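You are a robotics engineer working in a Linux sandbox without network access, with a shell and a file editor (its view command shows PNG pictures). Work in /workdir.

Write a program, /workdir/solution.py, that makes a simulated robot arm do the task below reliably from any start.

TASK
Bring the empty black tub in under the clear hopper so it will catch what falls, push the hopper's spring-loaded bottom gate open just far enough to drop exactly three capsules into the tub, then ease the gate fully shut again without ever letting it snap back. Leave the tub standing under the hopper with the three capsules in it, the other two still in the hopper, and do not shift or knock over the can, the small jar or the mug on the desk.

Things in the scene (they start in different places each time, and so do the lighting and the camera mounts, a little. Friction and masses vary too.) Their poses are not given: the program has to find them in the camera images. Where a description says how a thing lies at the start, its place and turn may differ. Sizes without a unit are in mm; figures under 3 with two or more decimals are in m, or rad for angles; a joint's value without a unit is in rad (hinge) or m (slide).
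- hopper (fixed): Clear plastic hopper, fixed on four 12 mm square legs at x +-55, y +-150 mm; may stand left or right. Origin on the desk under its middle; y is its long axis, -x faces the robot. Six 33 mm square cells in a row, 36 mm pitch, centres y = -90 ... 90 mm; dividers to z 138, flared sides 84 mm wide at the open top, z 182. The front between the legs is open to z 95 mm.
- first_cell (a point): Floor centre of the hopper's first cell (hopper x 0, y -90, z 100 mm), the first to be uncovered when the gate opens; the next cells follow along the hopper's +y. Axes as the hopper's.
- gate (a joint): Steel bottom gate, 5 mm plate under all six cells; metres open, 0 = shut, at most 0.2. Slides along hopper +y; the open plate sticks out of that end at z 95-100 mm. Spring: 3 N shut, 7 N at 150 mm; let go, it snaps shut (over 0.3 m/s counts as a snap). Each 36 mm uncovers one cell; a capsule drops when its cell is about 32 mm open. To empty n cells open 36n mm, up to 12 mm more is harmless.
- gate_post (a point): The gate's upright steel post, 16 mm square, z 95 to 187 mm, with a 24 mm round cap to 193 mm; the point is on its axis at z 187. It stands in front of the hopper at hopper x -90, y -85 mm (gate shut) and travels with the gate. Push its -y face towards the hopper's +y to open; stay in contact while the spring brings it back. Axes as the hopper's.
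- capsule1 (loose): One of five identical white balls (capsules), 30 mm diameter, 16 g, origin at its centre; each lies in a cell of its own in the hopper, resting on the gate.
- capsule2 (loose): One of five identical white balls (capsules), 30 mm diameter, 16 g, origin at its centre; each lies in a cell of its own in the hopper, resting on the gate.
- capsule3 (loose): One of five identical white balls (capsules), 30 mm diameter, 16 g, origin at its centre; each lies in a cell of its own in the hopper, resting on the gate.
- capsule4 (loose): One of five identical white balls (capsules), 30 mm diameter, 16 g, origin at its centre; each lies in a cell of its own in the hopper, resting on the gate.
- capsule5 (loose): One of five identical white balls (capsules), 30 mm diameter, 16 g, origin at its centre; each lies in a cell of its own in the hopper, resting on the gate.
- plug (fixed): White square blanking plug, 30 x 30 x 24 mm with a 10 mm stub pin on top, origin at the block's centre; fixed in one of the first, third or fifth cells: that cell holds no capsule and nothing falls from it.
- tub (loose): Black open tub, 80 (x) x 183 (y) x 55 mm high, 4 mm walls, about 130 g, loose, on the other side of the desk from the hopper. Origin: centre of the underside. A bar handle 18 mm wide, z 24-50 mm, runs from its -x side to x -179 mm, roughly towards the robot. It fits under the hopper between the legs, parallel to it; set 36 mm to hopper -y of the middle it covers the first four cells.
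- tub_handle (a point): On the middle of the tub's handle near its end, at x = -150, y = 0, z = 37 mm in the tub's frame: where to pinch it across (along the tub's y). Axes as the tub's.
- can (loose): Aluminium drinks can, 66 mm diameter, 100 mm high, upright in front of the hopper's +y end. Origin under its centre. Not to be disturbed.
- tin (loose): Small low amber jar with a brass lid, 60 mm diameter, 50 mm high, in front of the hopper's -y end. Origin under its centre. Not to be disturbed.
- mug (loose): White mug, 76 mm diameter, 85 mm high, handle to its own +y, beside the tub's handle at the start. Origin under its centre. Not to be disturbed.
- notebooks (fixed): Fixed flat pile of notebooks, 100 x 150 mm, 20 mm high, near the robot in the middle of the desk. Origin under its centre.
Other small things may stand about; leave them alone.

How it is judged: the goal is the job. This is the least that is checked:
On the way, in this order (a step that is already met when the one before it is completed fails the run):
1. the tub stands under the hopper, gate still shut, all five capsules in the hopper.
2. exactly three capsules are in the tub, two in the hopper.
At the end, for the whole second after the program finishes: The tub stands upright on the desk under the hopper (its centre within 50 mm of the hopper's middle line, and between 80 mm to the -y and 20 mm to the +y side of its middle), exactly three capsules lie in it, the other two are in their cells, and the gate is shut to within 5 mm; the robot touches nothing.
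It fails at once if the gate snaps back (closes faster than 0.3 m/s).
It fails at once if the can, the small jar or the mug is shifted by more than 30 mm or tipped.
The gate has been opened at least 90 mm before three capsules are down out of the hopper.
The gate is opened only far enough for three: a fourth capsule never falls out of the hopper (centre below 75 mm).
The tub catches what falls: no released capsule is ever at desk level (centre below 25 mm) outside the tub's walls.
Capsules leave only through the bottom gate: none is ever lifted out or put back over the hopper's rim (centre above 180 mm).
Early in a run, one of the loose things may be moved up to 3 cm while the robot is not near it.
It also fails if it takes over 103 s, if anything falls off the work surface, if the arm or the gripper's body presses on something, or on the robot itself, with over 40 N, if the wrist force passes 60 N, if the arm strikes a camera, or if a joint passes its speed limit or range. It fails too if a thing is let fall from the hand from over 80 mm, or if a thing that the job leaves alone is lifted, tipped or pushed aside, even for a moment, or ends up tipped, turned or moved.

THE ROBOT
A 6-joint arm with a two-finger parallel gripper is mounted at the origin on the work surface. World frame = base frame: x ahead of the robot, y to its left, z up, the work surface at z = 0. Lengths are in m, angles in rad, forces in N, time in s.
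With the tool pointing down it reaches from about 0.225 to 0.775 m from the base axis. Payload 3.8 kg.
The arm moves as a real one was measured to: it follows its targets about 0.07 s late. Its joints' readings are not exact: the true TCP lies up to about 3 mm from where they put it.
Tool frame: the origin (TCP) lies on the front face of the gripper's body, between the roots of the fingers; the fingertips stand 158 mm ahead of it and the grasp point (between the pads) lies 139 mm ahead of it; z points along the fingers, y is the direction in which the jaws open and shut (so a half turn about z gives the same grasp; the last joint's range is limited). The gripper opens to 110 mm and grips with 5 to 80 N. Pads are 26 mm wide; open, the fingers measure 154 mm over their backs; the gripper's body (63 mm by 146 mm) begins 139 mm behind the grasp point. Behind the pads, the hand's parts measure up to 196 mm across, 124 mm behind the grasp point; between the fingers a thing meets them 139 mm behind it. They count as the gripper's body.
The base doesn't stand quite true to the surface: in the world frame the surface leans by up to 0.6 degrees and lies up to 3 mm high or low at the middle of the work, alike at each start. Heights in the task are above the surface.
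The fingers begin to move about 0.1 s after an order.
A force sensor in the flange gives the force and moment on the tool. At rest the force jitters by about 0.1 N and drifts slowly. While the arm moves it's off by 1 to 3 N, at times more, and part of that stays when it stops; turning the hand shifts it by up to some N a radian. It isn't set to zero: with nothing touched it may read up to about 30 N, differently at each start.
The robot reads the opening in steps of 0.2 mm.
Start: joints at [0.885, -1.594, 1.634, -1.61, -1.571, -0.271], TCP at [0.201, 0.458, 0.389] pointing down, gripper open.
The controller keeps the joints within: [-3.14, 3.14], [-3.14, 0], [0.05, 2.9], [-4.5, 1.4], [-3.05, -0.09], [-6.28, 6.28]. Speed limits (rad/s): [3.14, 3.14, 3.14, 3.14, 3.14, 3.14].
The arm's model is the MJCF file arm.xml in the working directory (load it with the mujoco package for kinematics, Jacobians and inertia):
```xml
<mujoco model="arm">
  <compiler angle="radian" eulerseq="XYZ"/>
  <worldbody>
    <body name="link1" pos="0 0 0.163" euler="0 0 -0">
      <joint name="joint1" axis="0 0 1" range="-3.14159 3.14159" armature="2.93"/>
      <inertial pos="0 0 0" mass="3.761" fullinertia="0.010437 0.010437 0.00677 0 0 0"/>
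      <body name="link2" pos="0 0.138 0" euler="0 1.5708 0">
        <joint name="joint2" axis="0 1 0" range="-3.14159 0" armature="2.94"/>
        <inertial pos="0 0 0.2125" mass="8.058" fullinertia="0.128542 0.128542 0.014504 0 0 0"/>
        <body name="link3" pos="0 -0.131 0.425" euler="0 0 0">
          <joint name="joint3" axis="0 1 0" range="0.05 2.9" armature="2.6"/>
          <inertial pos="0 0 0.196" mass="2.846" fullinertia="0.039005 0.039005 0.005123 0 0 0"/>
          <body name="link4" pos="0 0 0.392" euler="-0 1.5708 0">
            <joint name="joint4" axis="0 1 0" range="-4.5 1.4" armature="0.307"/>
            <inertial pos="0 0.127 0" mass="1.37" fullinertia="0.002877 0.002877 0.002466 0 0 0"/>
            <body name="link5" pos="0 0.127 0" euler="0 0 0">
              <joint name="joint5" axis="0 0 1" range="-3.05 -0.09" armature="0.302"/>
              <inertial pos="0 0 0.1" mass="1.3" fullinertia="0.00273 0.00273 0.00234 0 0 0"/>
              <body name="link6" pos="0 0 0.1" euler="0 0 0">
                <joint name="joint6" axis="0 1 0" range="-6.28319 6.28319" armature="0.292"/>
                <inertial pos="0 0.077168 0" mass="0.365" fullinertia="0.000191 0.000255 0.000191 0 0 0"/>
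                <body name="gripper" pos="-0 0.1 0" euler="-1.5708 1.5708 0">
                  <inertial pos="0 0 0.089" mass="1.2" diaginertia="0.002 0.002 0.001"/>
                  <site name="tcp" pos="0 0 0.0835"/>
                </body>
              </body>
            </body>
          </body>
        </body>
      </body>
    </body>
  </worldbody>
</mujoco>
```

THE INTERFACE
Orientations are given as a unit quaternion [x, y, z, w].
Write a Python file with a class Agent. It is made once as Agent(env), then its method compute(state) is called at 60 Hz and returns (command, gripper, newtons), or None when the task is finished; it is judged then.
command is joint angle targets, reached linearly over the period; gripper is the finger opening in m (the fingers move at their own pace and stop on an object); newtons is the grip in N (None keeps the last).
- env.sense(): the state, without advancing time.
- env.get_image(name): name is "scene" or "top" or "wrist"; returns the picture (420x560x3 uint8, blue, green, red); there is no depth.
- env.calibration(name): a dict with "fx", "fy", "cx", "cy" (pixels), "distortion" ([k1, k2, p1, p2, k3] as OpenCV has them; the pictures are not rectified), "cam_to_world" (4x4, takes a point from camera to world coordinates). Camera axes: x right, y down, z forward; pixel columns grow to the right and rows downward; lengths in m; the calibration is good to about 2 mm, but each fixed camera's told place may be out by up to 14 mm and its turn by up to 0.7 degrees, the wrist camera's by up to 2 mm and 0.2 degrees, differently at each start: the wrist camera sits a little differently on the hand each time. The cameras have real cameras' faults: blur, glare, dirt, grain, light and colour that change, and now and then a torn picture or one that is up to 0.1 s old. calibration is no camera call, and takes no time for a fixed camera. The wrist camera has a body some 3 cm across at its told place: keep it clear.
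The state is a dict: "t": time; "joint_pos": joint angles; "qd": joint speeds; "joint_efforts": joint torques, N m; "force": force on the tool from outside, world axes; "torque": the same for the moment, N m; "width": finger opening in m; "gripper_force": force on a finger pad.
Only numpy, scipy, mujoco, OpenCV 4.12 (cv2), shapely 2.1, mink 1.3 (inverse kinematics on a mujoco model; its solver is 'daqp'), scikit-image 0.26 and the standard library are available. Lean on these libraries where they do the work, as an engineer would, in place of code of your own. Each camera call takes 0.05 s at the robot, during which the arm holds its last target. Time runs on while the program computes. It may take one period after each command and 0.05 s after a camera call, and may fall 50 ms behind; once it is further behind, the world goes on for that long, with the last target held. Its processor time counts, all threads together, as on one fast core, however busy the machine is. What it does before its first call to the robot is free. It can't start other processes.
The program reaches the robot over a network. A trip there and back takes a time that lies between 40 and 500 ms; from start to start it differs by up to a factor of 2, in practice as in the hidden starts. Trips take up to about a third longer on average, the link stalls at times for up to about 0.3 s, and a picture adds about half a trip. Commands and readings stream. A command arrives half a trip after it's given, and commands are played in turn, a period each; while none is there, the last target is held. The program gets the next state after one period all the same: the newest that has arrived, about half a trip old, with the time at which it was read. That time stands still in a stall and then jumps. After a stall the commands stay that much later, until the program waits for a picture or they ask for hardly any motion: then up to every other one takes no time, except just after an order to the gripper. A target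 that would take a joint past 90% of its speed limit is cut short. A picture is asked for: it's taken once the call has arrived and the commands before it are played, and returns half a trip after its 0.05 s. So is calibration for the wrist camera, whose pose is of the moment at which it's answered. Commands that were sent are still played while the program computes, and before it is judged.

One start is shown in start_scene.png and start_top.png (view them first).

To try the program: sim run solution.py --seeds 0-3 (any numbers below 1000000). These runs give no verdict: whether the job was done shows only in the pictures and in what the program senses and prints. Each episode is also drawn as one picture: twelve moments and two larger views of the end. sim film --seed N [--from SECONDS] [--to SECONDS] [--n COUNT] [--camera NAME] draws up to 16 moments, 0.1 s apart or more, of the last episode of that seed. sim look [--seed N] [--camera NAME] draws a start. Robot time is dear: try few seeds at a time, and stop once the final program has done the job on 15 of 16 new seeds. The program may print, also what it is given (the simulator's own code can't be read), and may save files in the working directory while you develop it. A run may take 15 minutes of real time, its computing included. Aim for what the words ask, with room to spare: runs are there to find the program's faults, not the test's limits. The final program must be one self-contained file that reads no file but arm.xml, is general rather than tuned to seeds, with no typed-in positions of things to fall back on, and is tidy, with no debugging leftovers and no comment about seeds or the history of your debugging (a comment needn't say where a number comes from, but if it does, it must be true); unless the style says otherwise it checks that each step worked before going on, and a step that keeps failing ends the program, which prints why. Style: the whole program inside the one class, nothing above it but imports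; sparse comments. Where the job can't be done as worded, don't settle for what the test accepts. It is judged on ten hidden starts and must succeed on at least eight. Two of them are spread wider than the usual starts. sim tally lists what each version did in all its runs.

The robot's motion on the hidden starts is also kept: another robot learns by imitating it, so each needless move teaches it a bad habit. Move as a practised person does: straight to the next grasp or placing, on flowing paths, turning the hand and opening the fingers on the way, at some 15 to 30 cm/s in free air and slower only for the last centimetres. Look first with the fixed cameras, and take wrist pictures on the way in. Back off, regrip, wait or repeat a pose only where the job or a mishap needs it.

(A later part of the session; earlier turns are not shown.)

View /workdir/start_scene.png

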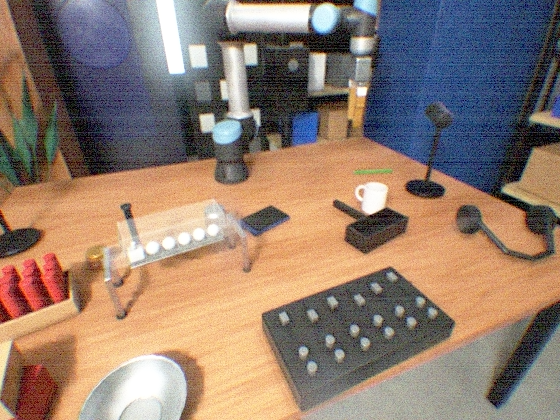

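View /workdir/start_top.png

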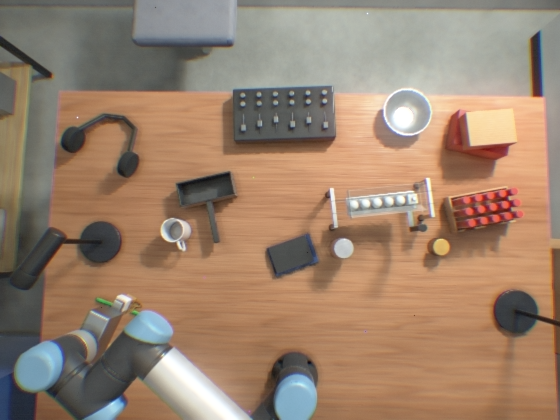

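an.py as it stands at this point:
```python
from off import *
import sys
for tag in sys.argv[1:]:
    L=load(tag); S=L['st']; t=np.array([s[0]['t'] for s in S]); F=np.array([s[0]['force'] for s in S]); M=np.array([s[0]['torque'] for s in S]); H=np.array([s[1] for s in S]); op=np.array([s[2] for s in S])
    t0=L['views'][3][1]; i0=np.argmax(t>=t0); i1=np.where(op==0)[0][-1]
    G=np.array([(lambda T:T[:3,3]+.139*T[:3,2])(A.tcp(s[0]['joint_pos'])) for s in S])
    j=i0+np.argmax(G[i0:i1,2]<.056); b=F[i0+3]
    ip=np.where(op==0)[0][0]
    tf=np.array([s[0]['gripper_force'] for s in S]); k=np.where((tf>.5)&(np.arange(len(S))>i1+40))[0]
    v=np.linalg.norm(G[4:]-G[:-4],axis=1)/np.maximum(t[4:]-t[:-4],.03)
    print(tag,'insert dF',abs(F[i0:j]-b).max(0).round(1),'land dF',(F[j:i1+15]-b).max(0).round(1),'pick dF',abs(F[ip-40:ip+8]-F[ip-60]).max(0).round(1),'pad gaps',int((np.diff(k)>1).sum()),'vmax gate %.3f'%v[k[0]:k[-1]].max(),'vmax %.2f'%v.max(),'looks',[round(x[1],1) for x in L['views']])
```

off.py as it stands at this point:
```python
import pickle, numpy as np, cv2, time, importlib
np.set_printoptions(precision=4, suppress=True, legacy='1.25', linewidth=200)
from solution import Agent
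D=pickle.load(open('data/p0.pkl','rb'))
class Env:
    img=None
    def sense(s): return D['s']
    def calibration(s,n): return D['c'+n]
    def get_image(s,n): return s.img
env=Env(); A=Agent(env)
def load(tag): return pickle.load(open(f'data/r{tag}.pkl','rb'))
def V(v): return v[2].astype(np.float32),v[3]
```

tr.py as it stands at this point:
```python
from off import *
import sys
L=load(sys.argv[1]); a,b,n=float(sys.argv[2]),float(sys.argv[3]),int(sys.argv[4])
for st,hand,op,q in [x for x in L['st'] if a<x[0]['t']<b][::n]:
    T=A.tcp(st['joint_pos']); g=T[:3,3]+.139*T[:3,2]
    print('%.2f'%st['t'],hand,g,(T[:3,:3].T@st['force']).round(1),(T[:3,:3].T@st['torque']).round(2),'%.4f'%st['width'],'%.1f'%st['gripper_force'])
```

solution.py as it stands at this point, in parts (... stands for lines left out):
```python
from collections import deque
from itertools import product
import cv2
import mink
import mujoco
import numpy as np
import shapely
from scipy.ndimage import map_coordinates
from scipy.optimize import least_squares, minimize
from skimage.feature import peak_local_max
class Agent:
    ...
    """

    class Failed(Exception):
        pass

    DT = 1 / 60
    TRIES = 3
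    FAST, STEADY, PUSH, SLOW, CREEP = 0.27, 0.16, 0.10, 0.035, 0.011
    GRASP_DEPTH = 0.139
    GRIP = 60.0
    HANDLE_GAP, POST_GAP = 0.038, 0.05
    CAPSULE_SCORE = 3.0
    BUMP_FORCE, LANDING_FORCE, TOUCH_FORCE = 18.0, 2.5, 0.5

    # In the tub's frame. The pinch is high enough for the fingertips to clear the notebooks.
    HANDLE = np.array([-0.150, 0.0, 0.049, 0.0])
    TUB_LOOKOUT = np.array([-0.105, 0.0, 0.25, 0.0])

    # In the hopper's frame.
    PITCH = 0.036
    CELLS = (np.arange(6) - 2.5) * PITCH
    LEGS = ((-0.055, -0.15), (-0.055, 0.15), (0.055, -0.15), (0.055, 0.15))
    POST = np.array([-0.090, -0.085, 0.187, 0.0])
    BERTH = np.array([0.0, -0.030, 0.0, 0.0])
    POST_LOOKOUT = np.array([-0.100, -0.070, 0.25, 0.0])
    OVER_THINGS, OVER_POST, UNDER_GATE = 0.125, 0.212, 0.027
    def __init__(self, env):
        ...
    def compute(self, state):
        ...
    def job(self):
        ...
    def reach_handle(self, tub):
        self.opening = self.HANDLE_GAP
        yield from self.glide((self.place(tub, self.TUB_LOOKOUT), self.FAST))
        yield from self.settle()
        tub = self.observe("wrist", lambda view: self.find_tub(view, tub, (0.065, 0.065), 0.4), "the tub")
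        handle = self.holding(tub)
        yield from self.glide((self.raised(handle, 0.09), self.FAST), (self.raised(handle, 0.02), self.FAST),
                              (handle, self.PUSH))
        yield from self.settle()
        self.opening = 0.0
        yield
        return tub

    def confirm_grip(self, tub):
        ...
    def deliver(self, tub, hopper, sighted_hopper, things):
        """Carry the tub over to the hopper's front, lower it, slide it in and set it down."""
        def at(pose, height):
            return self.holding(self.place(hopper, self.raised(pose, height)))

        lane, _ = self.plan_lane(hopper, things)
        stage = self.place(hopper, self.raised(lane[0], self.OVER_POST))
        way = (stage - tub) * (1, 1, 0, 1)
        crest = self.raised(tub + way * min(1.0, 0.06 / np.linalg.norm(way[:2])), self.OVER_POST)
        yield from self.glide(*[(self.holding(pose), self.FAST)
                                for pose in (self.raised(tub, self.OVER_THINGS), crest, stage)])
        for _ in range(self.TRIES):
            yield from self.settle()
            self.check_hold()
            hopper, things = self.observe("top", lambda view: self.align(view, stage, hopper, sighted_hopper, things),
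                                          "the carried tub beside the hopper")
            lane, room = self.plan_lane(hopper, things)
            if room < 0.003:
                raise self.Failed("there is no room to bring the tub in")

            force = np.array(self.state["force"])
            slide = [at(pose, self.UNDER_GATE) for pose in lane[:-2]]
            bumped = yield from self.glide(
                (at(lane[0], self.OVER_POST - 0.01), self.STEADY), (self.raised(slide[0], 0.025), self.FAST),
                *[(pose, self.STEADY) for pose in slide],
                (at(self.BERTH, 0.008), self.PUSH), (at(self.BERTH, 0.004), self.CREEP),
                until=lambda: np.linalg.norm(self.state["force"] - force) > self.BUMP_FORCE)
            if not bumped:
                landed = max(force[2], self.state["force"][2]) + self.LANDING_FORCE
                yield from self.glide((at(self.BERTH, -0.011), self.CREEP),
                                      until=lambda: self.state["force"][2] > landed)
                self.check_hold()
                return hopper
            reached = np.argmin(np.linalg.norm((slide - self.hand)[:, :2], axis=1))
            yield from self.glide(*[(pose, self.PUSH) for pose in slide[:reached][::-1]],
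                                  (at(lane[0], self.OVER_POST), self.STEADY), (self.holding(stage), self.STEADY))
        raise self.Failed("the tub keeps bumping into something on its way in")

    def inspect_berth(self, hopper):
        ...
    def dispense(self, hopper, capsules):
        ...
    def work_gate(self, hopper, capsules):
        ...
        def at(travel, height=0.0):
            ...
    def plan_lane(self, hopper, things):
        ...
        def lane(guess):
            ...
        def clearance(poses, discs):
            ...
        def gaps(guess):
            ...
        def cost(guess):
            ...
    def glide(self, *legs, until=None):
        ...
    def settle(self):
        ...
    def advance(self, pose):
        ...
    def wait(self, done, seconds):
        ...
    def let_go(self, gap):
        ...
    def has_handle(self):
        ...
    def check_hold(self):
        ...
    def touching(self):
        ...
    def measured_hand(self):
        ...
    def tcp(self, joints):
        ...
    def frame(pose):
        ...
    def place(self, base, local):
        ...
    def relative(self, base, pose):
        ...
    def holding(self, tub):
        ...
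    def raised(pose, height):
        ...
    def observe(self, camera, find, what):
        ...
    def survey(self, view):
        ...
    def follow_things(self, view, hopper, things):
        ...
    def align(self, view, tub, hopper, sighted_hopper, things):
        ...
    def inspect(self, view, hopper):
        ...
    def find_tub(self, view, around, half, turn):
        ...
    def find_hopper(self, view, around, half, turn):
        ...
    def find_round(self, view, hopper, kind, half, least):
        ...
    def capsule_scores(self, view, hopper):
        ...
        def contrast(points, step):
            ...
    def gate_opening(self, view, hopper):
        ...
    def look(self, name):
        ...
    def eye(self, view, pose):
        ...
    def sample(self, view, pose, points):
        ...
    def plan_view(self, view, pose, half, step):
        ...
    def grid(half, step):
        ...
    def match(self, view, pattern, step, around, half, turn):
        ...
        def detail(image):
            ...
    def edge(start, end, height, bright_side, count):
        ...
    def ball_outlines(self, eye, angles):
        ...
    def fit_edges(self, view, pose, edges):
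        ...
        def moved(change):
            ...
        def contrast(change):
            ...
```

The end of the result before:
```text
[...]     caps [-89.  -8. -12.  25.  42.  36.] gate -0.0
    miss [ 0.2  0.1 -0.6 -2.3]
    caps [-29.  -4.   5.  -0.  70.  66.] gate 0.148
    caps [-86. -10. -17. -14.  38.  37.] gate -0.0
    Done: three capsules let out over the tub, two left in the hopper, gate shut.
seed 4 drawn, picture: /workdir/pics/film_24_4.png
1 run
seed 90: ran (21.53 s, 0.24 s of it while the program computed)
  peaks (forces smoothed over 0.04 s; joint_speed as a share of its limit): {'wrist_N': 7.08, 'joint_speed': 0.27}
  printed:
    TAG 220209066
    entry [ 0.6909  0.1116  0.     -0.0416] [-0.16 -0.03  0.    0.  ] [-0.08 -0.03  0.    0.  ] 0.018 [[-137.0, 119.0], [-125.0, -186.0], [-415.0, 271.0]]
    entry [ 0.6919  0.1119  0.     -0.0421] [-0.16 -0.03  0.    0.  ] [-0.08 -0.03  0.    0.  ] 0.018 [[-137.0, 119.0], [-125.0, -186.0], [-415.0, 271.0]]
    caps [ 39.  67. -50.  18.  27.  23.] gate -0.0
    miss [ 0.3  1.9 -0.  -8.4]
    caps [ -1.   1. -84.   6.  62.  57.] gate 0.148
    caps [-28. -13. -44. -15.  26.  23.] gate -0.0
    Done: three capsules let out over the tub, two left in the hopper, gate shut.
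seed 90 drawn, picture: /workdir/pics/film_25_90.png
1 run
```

```bash
cd /workdir; awk 'length>120' solution.py; sim run solution.py --seeds 1000-1007
```

```text
seed 1000: ran (20.42 s, 0.16 s of it while the program computed)
  peaks (forces smoothed over 0.04 s; joint_speed as a share of its limit): {'wrist_N': 6.94, 'joint_speed': 0.27}
  printed:
    Done: three capsules let out over the tub, two left in the hopper, gate shut.
seed 1001: ran (20.52 s, 0.11 s of it while the program computed)
  peaks (forces smoothed over 0.04 s; joint_speed as a share of its limit): {'wrist_N': 6.97, 'joint_speed': 0.29}
  printed:
    Done: three capsules let out over the tub, two left in the hopper, gate shut.
seed 1002: ran (20.95 s, 0.18 s of it while the program computed)
  peaks (forces smoothed over 0.04 s; joint_speed as a share of its limit): {'wrist_N': 6.98, 'joint_speed': 0.31}
  printed:
    Done: three capsules let out over the tub, two left in the hopper, gate shut.
seed 1003: ran (21.45 s, 0.11 s of it while the program computed)
  peaks (forces smoothed over 0.04 s; joint_speed as a share of its limit): {'wrist_N': 6.97, 'joint_speed': 0.26}
  printed:
    Done: three capsules let out over the tub, two left in the hopper, gate shut.
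seed 1004: ran (21.32 s)
  peaks (forces smoothed over 0.04 s; joint_speed as a share of its limit): {'wrist_N': 7.1, 'joint_speed': 0.26}
  printed:
    Done: three capsules let out over the tub, two left in the hopper, gate shut.
seed 1005: ran (21.71 s, 0.17 s of it while the program computed)
  peaks (forces smoothed over 0.04 s; joint_speed as a share of its limit): {'wrist_N': 8.25, 'joint_speed': 0.24}
  printed:
    Done: three capsules let out over the tub, two left in the hopper, gate shut.
seed 1006: ran (20.48 s, 0.09 s of it while the program computed)
  peaks (forces smoothed over 0.04 s; joint_speed as a share of its limit): {'wrist_N': 7.01, 'joint_speed': 0.26}
  printed:
    Done: three capsules let out over the tub, two left in the hopper, gate shut.
seed 1007: ran (20.45 s, 0.17 s of it while the program computed)
  peaks (forces smoothed over 0.04 s; joint_speed as a share of its limit): {'wrist_N': 27.47, 'joint_speed': 0.3}
  printed:
    Done: three capsules let out over the tub, two left in the hopper, gate shut.
seed 1000 drawn, picture: /workdir/pics/film_33_1000.png
seed 1001 drawn, picture: /workdir/pics/film_33_1001.png
seed 1002 drawn, picture: /workdir/pics/film_33_1002.png
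seed 1003 drawn, picture: /workdir/pics/film_33_1003.png
seed 1004 drawn, picture: /workdir/pics/film_33_1004.png
seed 1005 drawn, picture: /workdir/pics/film_33_1005.png
seed 1006 drawn, picture: /workdir/pics/film_33_1006.png
seed 1007 drawn, picture: /workdir/pics/film_33_1007.png
8 run
```

View /workdir/pics/film_33_1007.png

```bash
cd /workdir; cp pics/film_33_1007.png keep1007.png; sim run dev.py --seeds 1007 | tee o.txt; T=$(grep TAG o.txt | awk '{print $2}'); python an.py $T; python - <<E
from off import *
S=load('$T')['st']; F=np.array([s[0]['force'] for s in S]); d=np.linalg.norm(F[8:]-F[:-8],axis=1); k=d.argmax()+8
import os; os.system(f"python tr.py $T {S[k][0]['t']-.7} {S[k][0]['t']+.4} 2")
E
```

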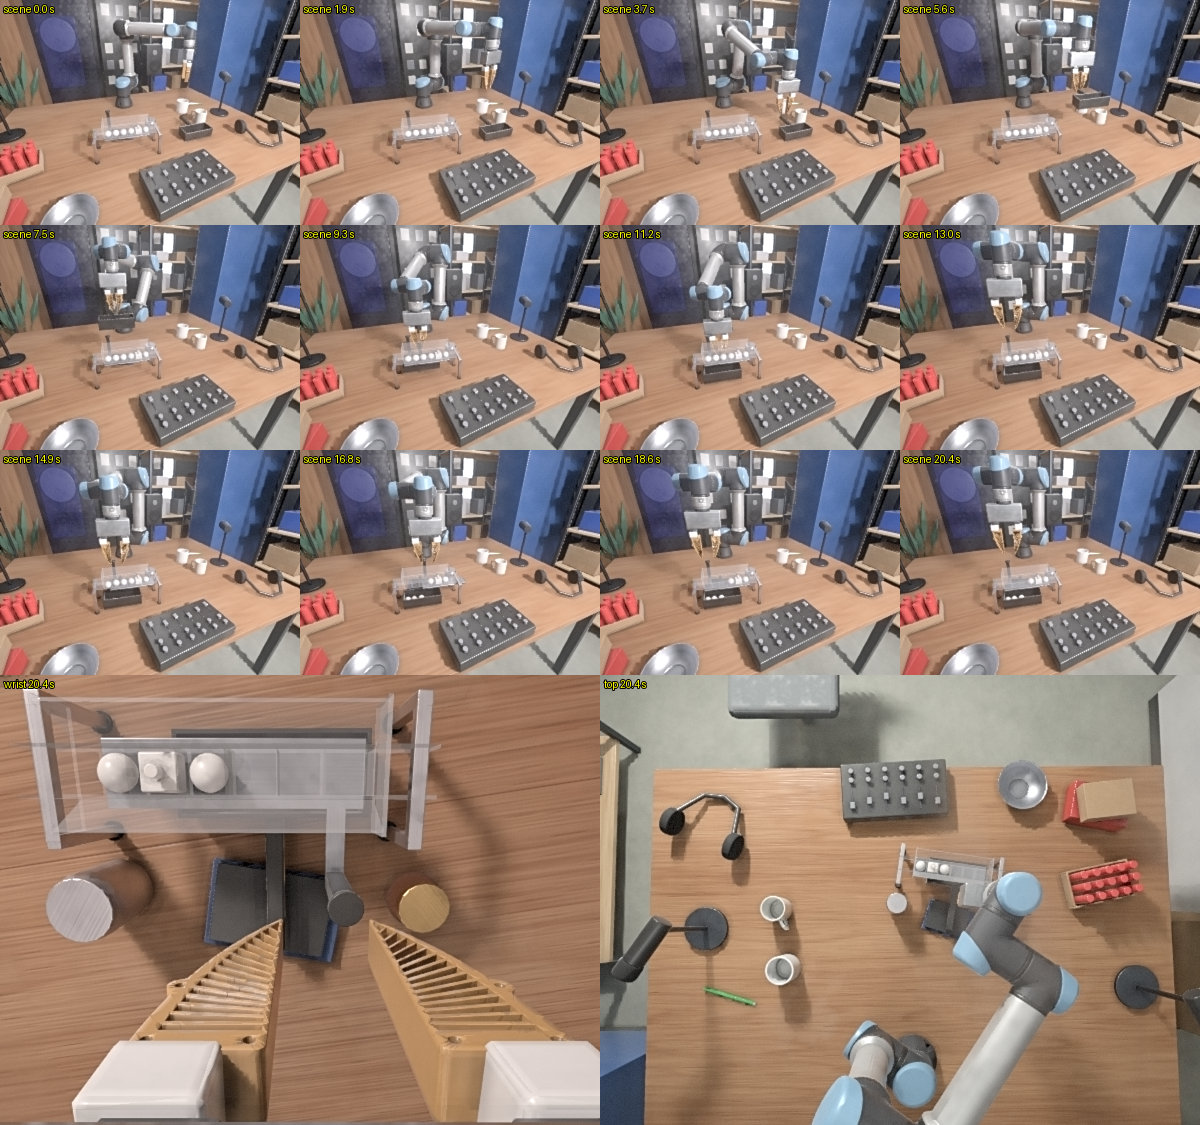

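```text
seed 1007: ran (20.51 s, 0.23 s of it while the program computed)
  peaks (forces smoothed over 0.04 s; joint_speed as a share of its limit): {'wrist_N': 27.49, 'joint_speed': 0.3}
  printed:
    TAG 220321090
    entry [ 0.5919 -0.1188  0.     -0.1416] [-0.16 -0.03  0.    0.  ] [-0.08 -0.03  0.    0.  ] 0.018 [[-119.0, 146.0], [-131.0, -183.0]]
    entry [ 0.5893 -0.1157  0.     -0.1421] [-0.16 -0.03  0.    0.  ] [-0.08 -0.03  0.    0.  ] 0.018 [[-119.0, 146.0], [-131.0, -183.0]]
    caps [ 86.  99.  82.  75. -53.  43.] gate -0.0
    miss [ 1.3  1.7 -6.6  6.2]
    caps [ -1.  29.   5.  99. -59.  80.] gate 0.112
    caps [-12.  -8. -11.  72. -56.  36.] gate -0.0
    Done: three capsules let out over the tub, two left in the hopper, gate shut.
seed 1007 drawn, picture: /workdir/pics/film_34_1007.png
1 run
220321090 insert dF [2.1 1.4 2.5] land dF [-0.2  0.3  5.8] pick dF [1.7 2.4 2.6] pad gaps 0 vmax gate 0.101 vmax 0.27 looks [0.4, 2.7, 4.4, 7.4, 13.2, 16.2, 19.1]
10.71 [ 0.4366 -0.1242  0.0444 -0.1421] [ 0.4365 -0.1241  0.0485] [-6.1  7.3 -2.4] [ 0.15  0.24 -0.05] 0.0156 60.0
10.73 [ 0.4366 -0.1242  0.044  -0.1421] [ 0.4365 -0.1241  0.0483] [-6.1  7.3 -2.8] [ 0.15  0.24 -0.04] 0.0156 60.0
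10.78 [ 0.4366 -0.1242  0.0436 -0.1421] [ 0.4365 -0.1241  0.0478] [-6.3  7.3 -2.9] [ 0.15  0.23 -0.04] 0.0156 60.0
10.81 [ 0.4366 -0.1242  0.0433 -0.1421] [ 0.4365 -0.1241  0.0474] [-6.   7.  -2.8] [ 0.15  0.23 -0.04] 0.0156 60.0
10.84 [ 0.4366 -0.1242  0.0429 -0.1421] [ 0.4365 -0.1241  0.0471] [-6.3  6.9 -3. ] [ 0.16  0.23 -0.05] 0.0156 60.0
10.88 [ 0.4366 -0.1242  0.0426 -0.1421] [ 0.4365 -0.1241  0.0467] [-6.1  6.9 -3.8] [ 0.19  0.22 -0.04] 0.0156 60.0
10.90 [ 0.4366 -0.1242  0.0424 -0.1421] [ 0.4366 -0.1242  0.0465] [-5.8  7.3 -4.8] [ 0.17  0.24 -0.06] 0.0156 60.0
10.94 [ 0.4366 -0.1242  0.0424 -0.1421] [ 0.4366 -0.1242  0.0461] [-5.3  6.9 -6.7] [ 0.16  0.24 -0.06] 0.0156 60.0
10.97 [ 0.4366 -0.1242  0.0424 -0.1421] [ 0.4367 -0.1242  0.0459] [-4.9  7.2 -7.5] [ 0.15  0.25 -0.05] 0.0156 60.0
11.01 [ 0.4366 -0.1242  0.0424 -0.1421] [ 0.4368 -0.1243  0.0455] [-4.9  7.1 -8.2] [ 0.14  0.24 -0.07] 0.0156 60.0
11.04 [ 0.4366 -0.1242  0.0424 -0.1421] [ 0.4368 -0.1243  0.0452] [-4.8  7.2 -8. ] [ 0.14  0.24 -0.06] 0.0156 60.0
11.07 [ 0.4366 -0.1242  0.0424 -0.1421] [ 0.4368 -0.1243  0.0448] [-4.9  6.8 -8.2] [ 0.11  0.24 -0.06] 0.0156 60.0
11.11 [ 0.4366 -0.1242  0.0424 -0.1421] [ 0.4368 -0.1243  0.0445] [-4.5  7.  -8.4] [ 0.13  0.26 -0.07] 0.0156 60.0
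11.12 [ 0.4366 -0.1242  0.0424 -0.1421] [ 0.4368 -0.1243  0.0443] [-4.5  7.1 -8.7] [ 0.11  0.24 -0.06] 0.0156 60.0
11.18 [ 0.4366 -0.1242  0.0424 -0.1421] [ 0.4368 -0.1243  0.0438] [ -1.9   7.6 -17.3] [-0.22  1.13 -0.07] 0.0156 60.0
11.21 [ 0.4366 -0.1242  0.0424 -0.1421] [ 0.4369 -0.1244  0.0436] [  0.5   8.5 -24.9] [-0.46  1.92 -0.1 ] 0.0156 60.0
11.22 [ 0.4366 -0.1242  0.0424 -0.1421] [ 0.437  -0.1245  0.0436] [  0.9   8.5 -28. ] [-0.52  2.17 -0.12] 0.0156 60.0
11.28 [ 0.4366 -0.1242  0.0424 -0.1421] [ 0.4372 -0.1247  0.0436] [  2.1   8.8 -31.7] [-0.62  2.57 -0.14] 0.0156 60.0
11.31 [ 0.4366 -0.1242  0.0424 -0.1421] [ 0.4373 -0.1247  0.0436] [  1.8   8.8 -30.7] [-0.6   2.5  -0.14] 0.0156 60.0
11.33 [ 0.4366 -0.1242  0.0424 -0.1421] [ 0.4373 -0.1247  0.0435] [ -5.5   6.6 -14.6] [ 0.25  0.33 -0.08] 0.0174 7.3
11.36 [ 0.4366 -0.1242  0.0424 -0.1421] [ 0.4371 -0.1245  0.0432] [-6.6  7.2 -3.1] [ 0.09  0.1  -0.05] 0.0226 0.0
11.41 [ 0.4366 -0.1242  0.0425 -0.1421] [ 0.4367 -0.1242  0.0426] [-6.2  7.  -3.6] [ 0.13  0.12 -0.06] 0.0378 0.0
11.44 [ 0.4366 -0.1242  0.0429 -0.1421] [ 0.4366 -0.1242  0.0425] [-6.4  7.  -3.8] [ 0.14  0.11 -0.04] 0.0440 0.0
11.47 [ 0.4366 -0.1242  0.0439 -0.1421] [ 0.4366 -0.1242  0.0424] [-6.4  7.1 -3.6] [ 0.15  0.11 -0.04] 0.0470 0.0
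11.51 [ 0.4366 -0.1242  0.0458 -0.1421] [ 0.4366 -0.1242  0.0424] [-6.4  7.2 -4.1] [ 0.17  0.1  -0.05] 0.0486 0.0
11.54 [ 0.4366 -0.1242  0.049  -0.1421] [ 0.4366 -0.1242  0.0424] [-6.3  7.6 -4.2] [ 0.15  0.11 -0.04] 0.0492 0.0
11.57 [ 0.4366 -0.1242  0.0535 -0.1421] [ 0.4366 -0.1242  0.0424] [-6.4  7.3 -4.2] [ 0.15  0.1  -0.05] 0.0496 0.0
11.60 [ 0.4366 -0.1242  0.0593 -0.1421] [ 0.4366 -0.1242  0.0424] [-6.3  7.1 -4.1] [ 0.15  0.12 -0.05] 0.0498 0.0
11.64 [ 0.4366 -0.1242  0.0664 -0.1421] [ 0.4366 -0.1242  0.0424] [-6.3  7.  -4.1] [ 0.16  0.11 -0.05] 0.0500 0.0
11.67 [ 0.4366 -0.1242  0.0744 -0.1421] [ 0.4366 -0.1242  0.0424] [-6.3  7.1 -4.1] [ 0.16  0.1  -0.04] 0.0500 0.0
11.70 [ 0.4366 -0.1242  0.083  -0.1421] [ 0.4366 -0.1242  0.0424] [-6.2  7.3 -4.1] [ 0.16  0.12 -0.06] 0.0500 0.0
11.73 [ 0.4366 -0.1242  0.0919 -0.1421] [ 0.4366 -0.1242  0.0424] [-6.2  7.2 -4. ] [ 0.15  0.1  -0.05] 0.0500 0.0
11.78 [ 0.4366 -0.1242  0.1009 -0.1421] [ 0.4366 -0.1242  0.0424] [-6.4  7.3 -3.8] [ 0.15  0.1  -0.05] 0.0500 0.0
```

```bash
cd /workdir; cat > t12.py <<'E'
from off import *
import glob
R=[]
for f in sorted(glob.glob('data/r*.pkl')):
    L=pickle.load(open(f,'rb')); S=L['st']; vs=L['views']
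    if len(vs)<5 or vs[2][0]!='top' or vs[3][0]!='top' or vs[4][0]!='wrist': continue
    t=np.array([s[0]['t'] for s in S]); G=np.array([A.tcp(s[0]['joint_pos'])[2,3]-.139 for s in S]); F=np.array([s[0]['force'][2] for s in S]); w=np.array([s[0]['gripper_force'] for s in S])
    k=np.where((t>vs[3][1])&(t<vs[4][1])&(w>50)&(G<vs[2][4][2]+.006))[0]; b=np.median(F[k[:10]]); j=k[F[k]>b+2]
    if len(j)==0: continue
    d=A.place(S[j[0]][1],-A.HANDLE)-A.place(vs[2][4],-A.HANDLE); R.append((d[0],d[1],G[j[0]]-vs[2][4][2]))
R=np.array(R); X=np.c_[R[:,:2],np.ones(len(R))]; c=np.linalg.lstsq(X,R[:,2],rcond=None)[0]; print(len(R),c*1e3,((X@c-R[:,2])*1e3).round(1)); print((R[:,2]-.0045*R[:,1]).round(4)*1e3)
E
python t12.py
```

```text
14 [ 2.817   4.8578 -0.343 ] [-0.1  0.1  0.2  0.4  0.1 -0.2  0.4 -0.1 -0.3  0.1 -0.1 -0.6 -0.   0.2]
[-0.2 -0.5 -0.1 -0.8  0.   0.1 -1.2 -0.4 -0.3 -0.1 -0.5  0.1 -0.  -0.8]
numpy/_core/fromnumeric.py:3860: RuntimeWarning: Mean of empty slice.
  return _methods._mean(a, axis=axis, dtype=dtype,
numpy/_core/_methods.py:144: RuntimeWarning: invalid value encountered in scalar divide
  ret = ret.dtype.type(ret / rcount)
```

```bash
cd /workdir; python - <<'E'
s=open('solution.py').read()
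s=s.replace("0.035, 0.011","0.035, 0.005")
s=s.replace('''
    # In the tub's frame.''','''    # The desk's rise per metre along the base's x and y, measured by touch.
    DESK_SLOPE = np.array([0.003, 0.005])

    # In the tub's frame.''')
s=s.replace('''        def at(pose, height):
            return self.holding(self.place(hopper, self.raised(pose, height)))
''','''        def at(pose, height):
            pose = self.place(hopper, pose)
            return self.holding(self.raised(pose, height + self.DESK_SLOPE @ (pose - tub)[:2]))
''')
s=s.replace('''(at(self.BERTH, 0.008), self.PUSH), (at(self.BERTH, 0.004), self.CREEP),''','''(at(self.BERTH, 0.007), self.PUSH), (at(self.BERTH, -0.001), self.SLOW),''')
s=s.replace('''                landed = max(force[2], self.state["force"][2]) + self.LANDING_FORCE
                yield from self.glide((at(self.BERTH, -0.011), self.CREEP),
                                      until=lambda: self.state["force"][2] > landed)
''','''                yield from self.settle()
                yield from self.glide((at(self.BERTH, -0.007), self.CREEP),
                                      until=lambda: self.state["force"][2] - force[2] > self.LANDING_FORCE)
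''')
s=s.replace("18.0, 2.5, 0.5","18.0, 2.0, 0.5")
open('solution.py','w').write(s)
E
cat solution.py dbg_tail.py > dev.py; sim run dev.py --seeds 1007,1003 | tee o.txt; for T in $(grep TAG o.txt | awk '{print $2}'); do python an.py $T; done; T=$(grep TAG o.txt | head -1| awk '{print $2}'); python tr.py $T 9 13 6 | awk '$4<0.09'
```

```text
seed 1007: ran (19.61 s, 0.24 s of it while the program computed)
  peaks (forces smoothed over 0.04 s; joint_speed as a share of its limit): {'wrist_N': 6.09, 'joint_speed': 0.3}
  printed:
    TAG 220436793
    entry [ 0.5919 -0.1188  0.     -0.1416] [-0.16 -0.03  0.    0.  ] [-0.08 -0.03  0.    0.  ] 0.018 [[-119.0, 146.0], [-131.0, -183.0]]
    entry [ 0.5894 -0.1156  0.     -0.1417] [-0.16 -0.03  0.    0.  ] [-0.08 -0.03  0.    0.  ] 0.018 [[-119.0, 146.0], [-131.0, -183.0]]
    caps [ 79.  95.  81.  74. -54.  41.] gate -0.0
    miss [ 1.2  1.7 -3.2  4.9]
    caps [ -3.  28.   1. 103. -62.  80.] gate 0.112
    caps [-15. -10. -12.  73. -57.  36.] gate -0.0
    Done: three capsules let out over the tub, two left in the hopper, gate shut.
seed 1003: ran (21.16 s, 0.12 s of it while the program computed)
  peaks (forces smoothed over 0.04 s; joint_speed as a share of its limit): {'wrist_N': 7.0, 'joint_speed': 0.26}
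  printed:
    TAG 220436818
    entry [0.6269 0.2123 0.     0.0731] [-0.16 -0.03  0.    0.  ] [-0.08 -0.03  0.    0.  ] 0.018 [[-116.0, 122.0], [-128.0, -180.0], [-325.0, 211.0]]
    entry [0.6318 0.2151 0.     0.0731] [-0.16 -0.03  0.    0.  ] [-0.08 -0.03  0.    0.  ] 0.018 [[-116.0, 122.0], [-128.0, -180.0], [-325.0, 211.0]]
    caps [-66.  68.  71.  61.  36.  39.] gate -0.0
    miss [  2.7   0.7   0.8 -15.3]
    caps [-9.  5. 14. 10. 71. 56.] gate 0.149
    caps [-73. -17. -17. -12.  42.  36.] gate -0.0
    Done: three capsules let out over the tub, two left in the hopper, gate shut.
seed 1003 drawn, picture: /workdir/pics/film_36_1003.png
seed 1007 drawn, picture: /workdir/pics/film_36_1007.png
2 run
220436793 insert dF [2.  1.4 2.6] land dF [ 0.  -0.   4.9] pick dF [1.6 2.  2.5] pad gaps 0 vmax gate 0.100 vmax 0.27 looks [0.4, 2.7, 4.3, 7.4, 12.2, 15.3, 18.2]
220436818 insert dF [2.3 1.3 2.8] land dF [0.6 0.9 4.6] pick dF [3.1 1.3 3.8] pad gaps 0 vmax gate 0.101 vmax 0.27 looks [0.3, 4.0, 5.6, 8.6, 13.1, 16.4, 19.8]
9.01 [ 0.3689 -0.1145  0.0736 -0.1417] [ 0.33   -0.1089  0.0735] [-5.7  7.1 -3.2] [ 0.14  0.24 -0.03] 0.0156 60.0
9.11 [ 0.3847 -0.1167  0.0736 -0.1417] [ 0.3459 -0.1112  0.0735] [-5.6  7.1 -3.1] [ 0.14  0.22 -0.02] 0.0156 60.0
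9.20 [ 0.4001 -0.1189  0.0733 -0.1417] [ 0.3604 -0.1132  0.0735] [-5.7  7.  -2.2] [ 0.13  0.22 -0.02] 0.0156 60.0
9.31 [ 0.413  -0.1208  0.0711 -0.1417] [ 0.3776 -0.1157  0.0736] [-5.   7.3 -3.4] [ 0.15  0.23 -0.02] 0.0156 60.0
9.41 [ 0.4224 -0.1221  0.066  -0.1417] [ 0.3933 -0.1179  0.0735] [-6.1  6.2 -3.1] [ 0.14  0.19 -0.04] 0.0156 60.0
9.51 [ 0.4297 -0.1231  0.0597 -0.1417] [ 0.4076 -0.12    0.0723] [-6.1  6.8 -3.4] [ 0.14  0.12 -0.04] 0.0156 60.0
9.61 [ 0.4347 -0.1239  0.0542 -0.1417] [ 0.4185 -0.1216  0.0684] [-6.8  6.6 -3. ] [ 0.18  0.15 -0.03] 0.0156 60.0
9.71 [ 0.4365 -0.1241  0.05   -0.1417] [ 0.4266 -0.1227  0.0624] [-5.8  7.2 -2.2] [ 0.15  0.18 -0.02] 0.0156 60.0
9.81 [ 0.4367 -0.1241  0.0472 -0.1417] [ 0.4326 -0.1235  0.0564] [-6.2  6.7 -1.9] [ 0.16  0.13 -0.02] 0.0156 60.0
9.91 [ 0.4367 -0.1241  0.046  -0.1417] [ 0.4358 -0.124   0.0516] [-6.3  6.9 -3.2] [ 0.17  0.17 -0.03] 0.0156 60.0
10.01 [ 0.4367 -0.1241  0.0458 -0.1417] [ 0.4365 -0.1241  0.0482] [-6.2  6.6 -2.6] [ 0.16  0.21 -0.05] 0.0156 60.0
10.09 [ 0.4367 -0.1241  0.0458 -0.1417] [ 0.4365 -0.1241  0.0465] [-5.7  6.7 -5.3] [ 0.18  0.23 -0.06] 0.0156 60.0
10.09 [ 0.4367 -0.1241  0.0458 -0.1417] [ 0.4365 -0.1241  0.0465] [-5.7  6.7 -5.3] [ 0.18  0.23 -0.06] 0.0156 60.0
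10.31 [ 0.4367 -0.1241  0.0458 -0.1417] [ 0.4368 -0.1242  0.0459] [-4.9  7.3 -7.1] [ 0.11  0.25 -0.07] 0.0156 60.0
10.41 [ 0.4367 -0.1241  0.0458 -0.1417] [ 0.4368 -0.1242  0.0459] [-4.9  7.  -6.9] [ 0.1   0.25 -0.06] 0.0156 60.0
10.51 [ 0.4367 -0.1241  0.0458 -0.1417] [ 0.4367 -0.1242  0.0459] [-6.2  7.  -4. ] [ 0.13  0.12 -0.04] 0.0226 0.0
10.59 [ 0.4367 -0.1241  0.0473 -0.1417] [ 0.4367 -0.1241  0.0458] [-6.2  7.2 -4. ] [ 0.14  0.11 -0.04] 0.0440 0.0
10.71 [ 0.4367 -0.1241  0.0569 -0.1417] [ 0.4367 -0.1241  0.0458] [-6.   7.2 -3.7] [ 0.14  0.11 -0.04] 0.0494 0.0
10.81 [ 0.4367 -0.1241  0.0778 -0.1417] [ 0.4367 -0.1241  0.0458] [-6.   7.1 -3.9] [ 0.15  0.11 -0.04] 0.0500 0.0
10.90 [ 0.4367 -0.1241  0.1043 -0.1417] [ 0.4366 -0.1241  0.0462] [-6.4  7.3 -2.8] [ 0.15  0.09 -0.04] 0.0500 0.0
11.01 [ 0.4367 -0.1241  0.1313 -0.1417] [ 0.4363 -0.1239  0.0523] [-6.2  6.9 -1.1] [ 0.12  0.09 -0.03] 0.0500 0.0
11.11 [ 0.4367 -0.1241  0.1583 -0.1417] [ 0.4363 -0.1239  0.0692] [-5.4  6.5 -1.7] [ 0.12  0.09 -0.02] 0.0500 0.0
11.21 [ 0.4367 -0.1242  0.1852 -0.1417] [ 0.4366 -0.1241  0.0944] [-6.3  6.5 -2.8] [ 0.13  0.09 -0.04] 0.0500 0.0
11.31 [ 0.4381 -0.1257  0.2107 -0.1417] [ 0.4368 -0.1242  0.1215] [-6.3  7.  -2.3] [ 0.11  0.08 -0.04] 0.0500 0.0
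11.41 [ 0.4456 -0.1336  0.2296 -0.1417] [ 0.4368 -0.1242  0.1486] [-6.2  6.8 -2.7] [ 0.13  0.09 -0.03] 0.0500 0.0
11.51 [ 0.4598 -0.1488  0.2406 -0.1417] [ 0.4368 -0.1242  0.1756] [-6.5  7.7 -4.3] [ 0.12  0.12 -0.05] 0.0500 0.0
11.60 [ 0.4733 -0.1631  0.2468 -0.1417] [ 0.4374 -0.1248  0.1998] [-5.1  7.7 -3.4] [ 0.02  0.2  -0.04] 0.0500 0.0
11.70 [ 0.4795 -0.1698  0.2496 -0.1417] [ 0.4419 -0.1295  0.2222] [-3.9  8.5 -5. ] [-0.05  0.34 -0.03] 0.0500 0.0
11.81 [ 0.4805 -0.1708  0.25   -0.1417] [ 0.4546 -0.143   0.2377] [-6.3  8.2 -3.6] [ 0.05  0.2  -0.03] 0.0500 0.0
12.25 [ 0.4805 -0.1708  0.25   -0.1417] [ 0.4805 -0.1708  0.25  ] [-5.9  7.3 -3.6] [ 0.14  0.09 -0.04] 0.0500 0.0
12.35 [ 0.4807 -0.1714  0.2488 -0.1419] [ 0.4805 -0.1708  0.25  ] [-6.1  7.4 -3.8] [ 0.14  0.1  -0.02] 0.0500 0.0
12.45 [ 0.4819 -0.1746  0.2428 -0.1428] [ 0.4805 -0.1708  0.25  ] [-5.9  7.3 -3.6] [ 0.13  0.11 -0.03] 0.0500 0.0
12.55 [ 0.484  -0.1804  0.2314 -0.1445] [ 0.4807 -0.1712  0.2494] [-6.   7.4 -3.7] [ 0.15  0.1  -0.03] 0.0500 0.0
12.65 [ 0.4858 -0.1857  0.2186 -0.1459] [ 0.4814 -0.173   0.2461] [-6.   7.8 -4.8] [ 0.07  0.17 -0.03] 0.0500 0.0
12.75 [ 0.4866 -0.1879  0.2074 -0.1466] [ 0.4832 -0.1778  0.237 ] [-5.8  6.8 -4. ] [ 0.12  0.11 -0.06] 0.0500 0.0
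12.84 [ 0.4867 -0.188   0.1976 -0.1466] [ 0.485  -0.1831  0.2253] [-6.6  6.8 -2.9] [ 0.21  0.08 -0.04] 0.0500 0.0
12.95 [ 0.4869 -0.1871  0.1904 -0.1466] [ 0.4863 -0.1871  0.2122] [-6.1  7.3 -4.3] [ 0.25  0.08 -0.05] 0.0500 0.0
```

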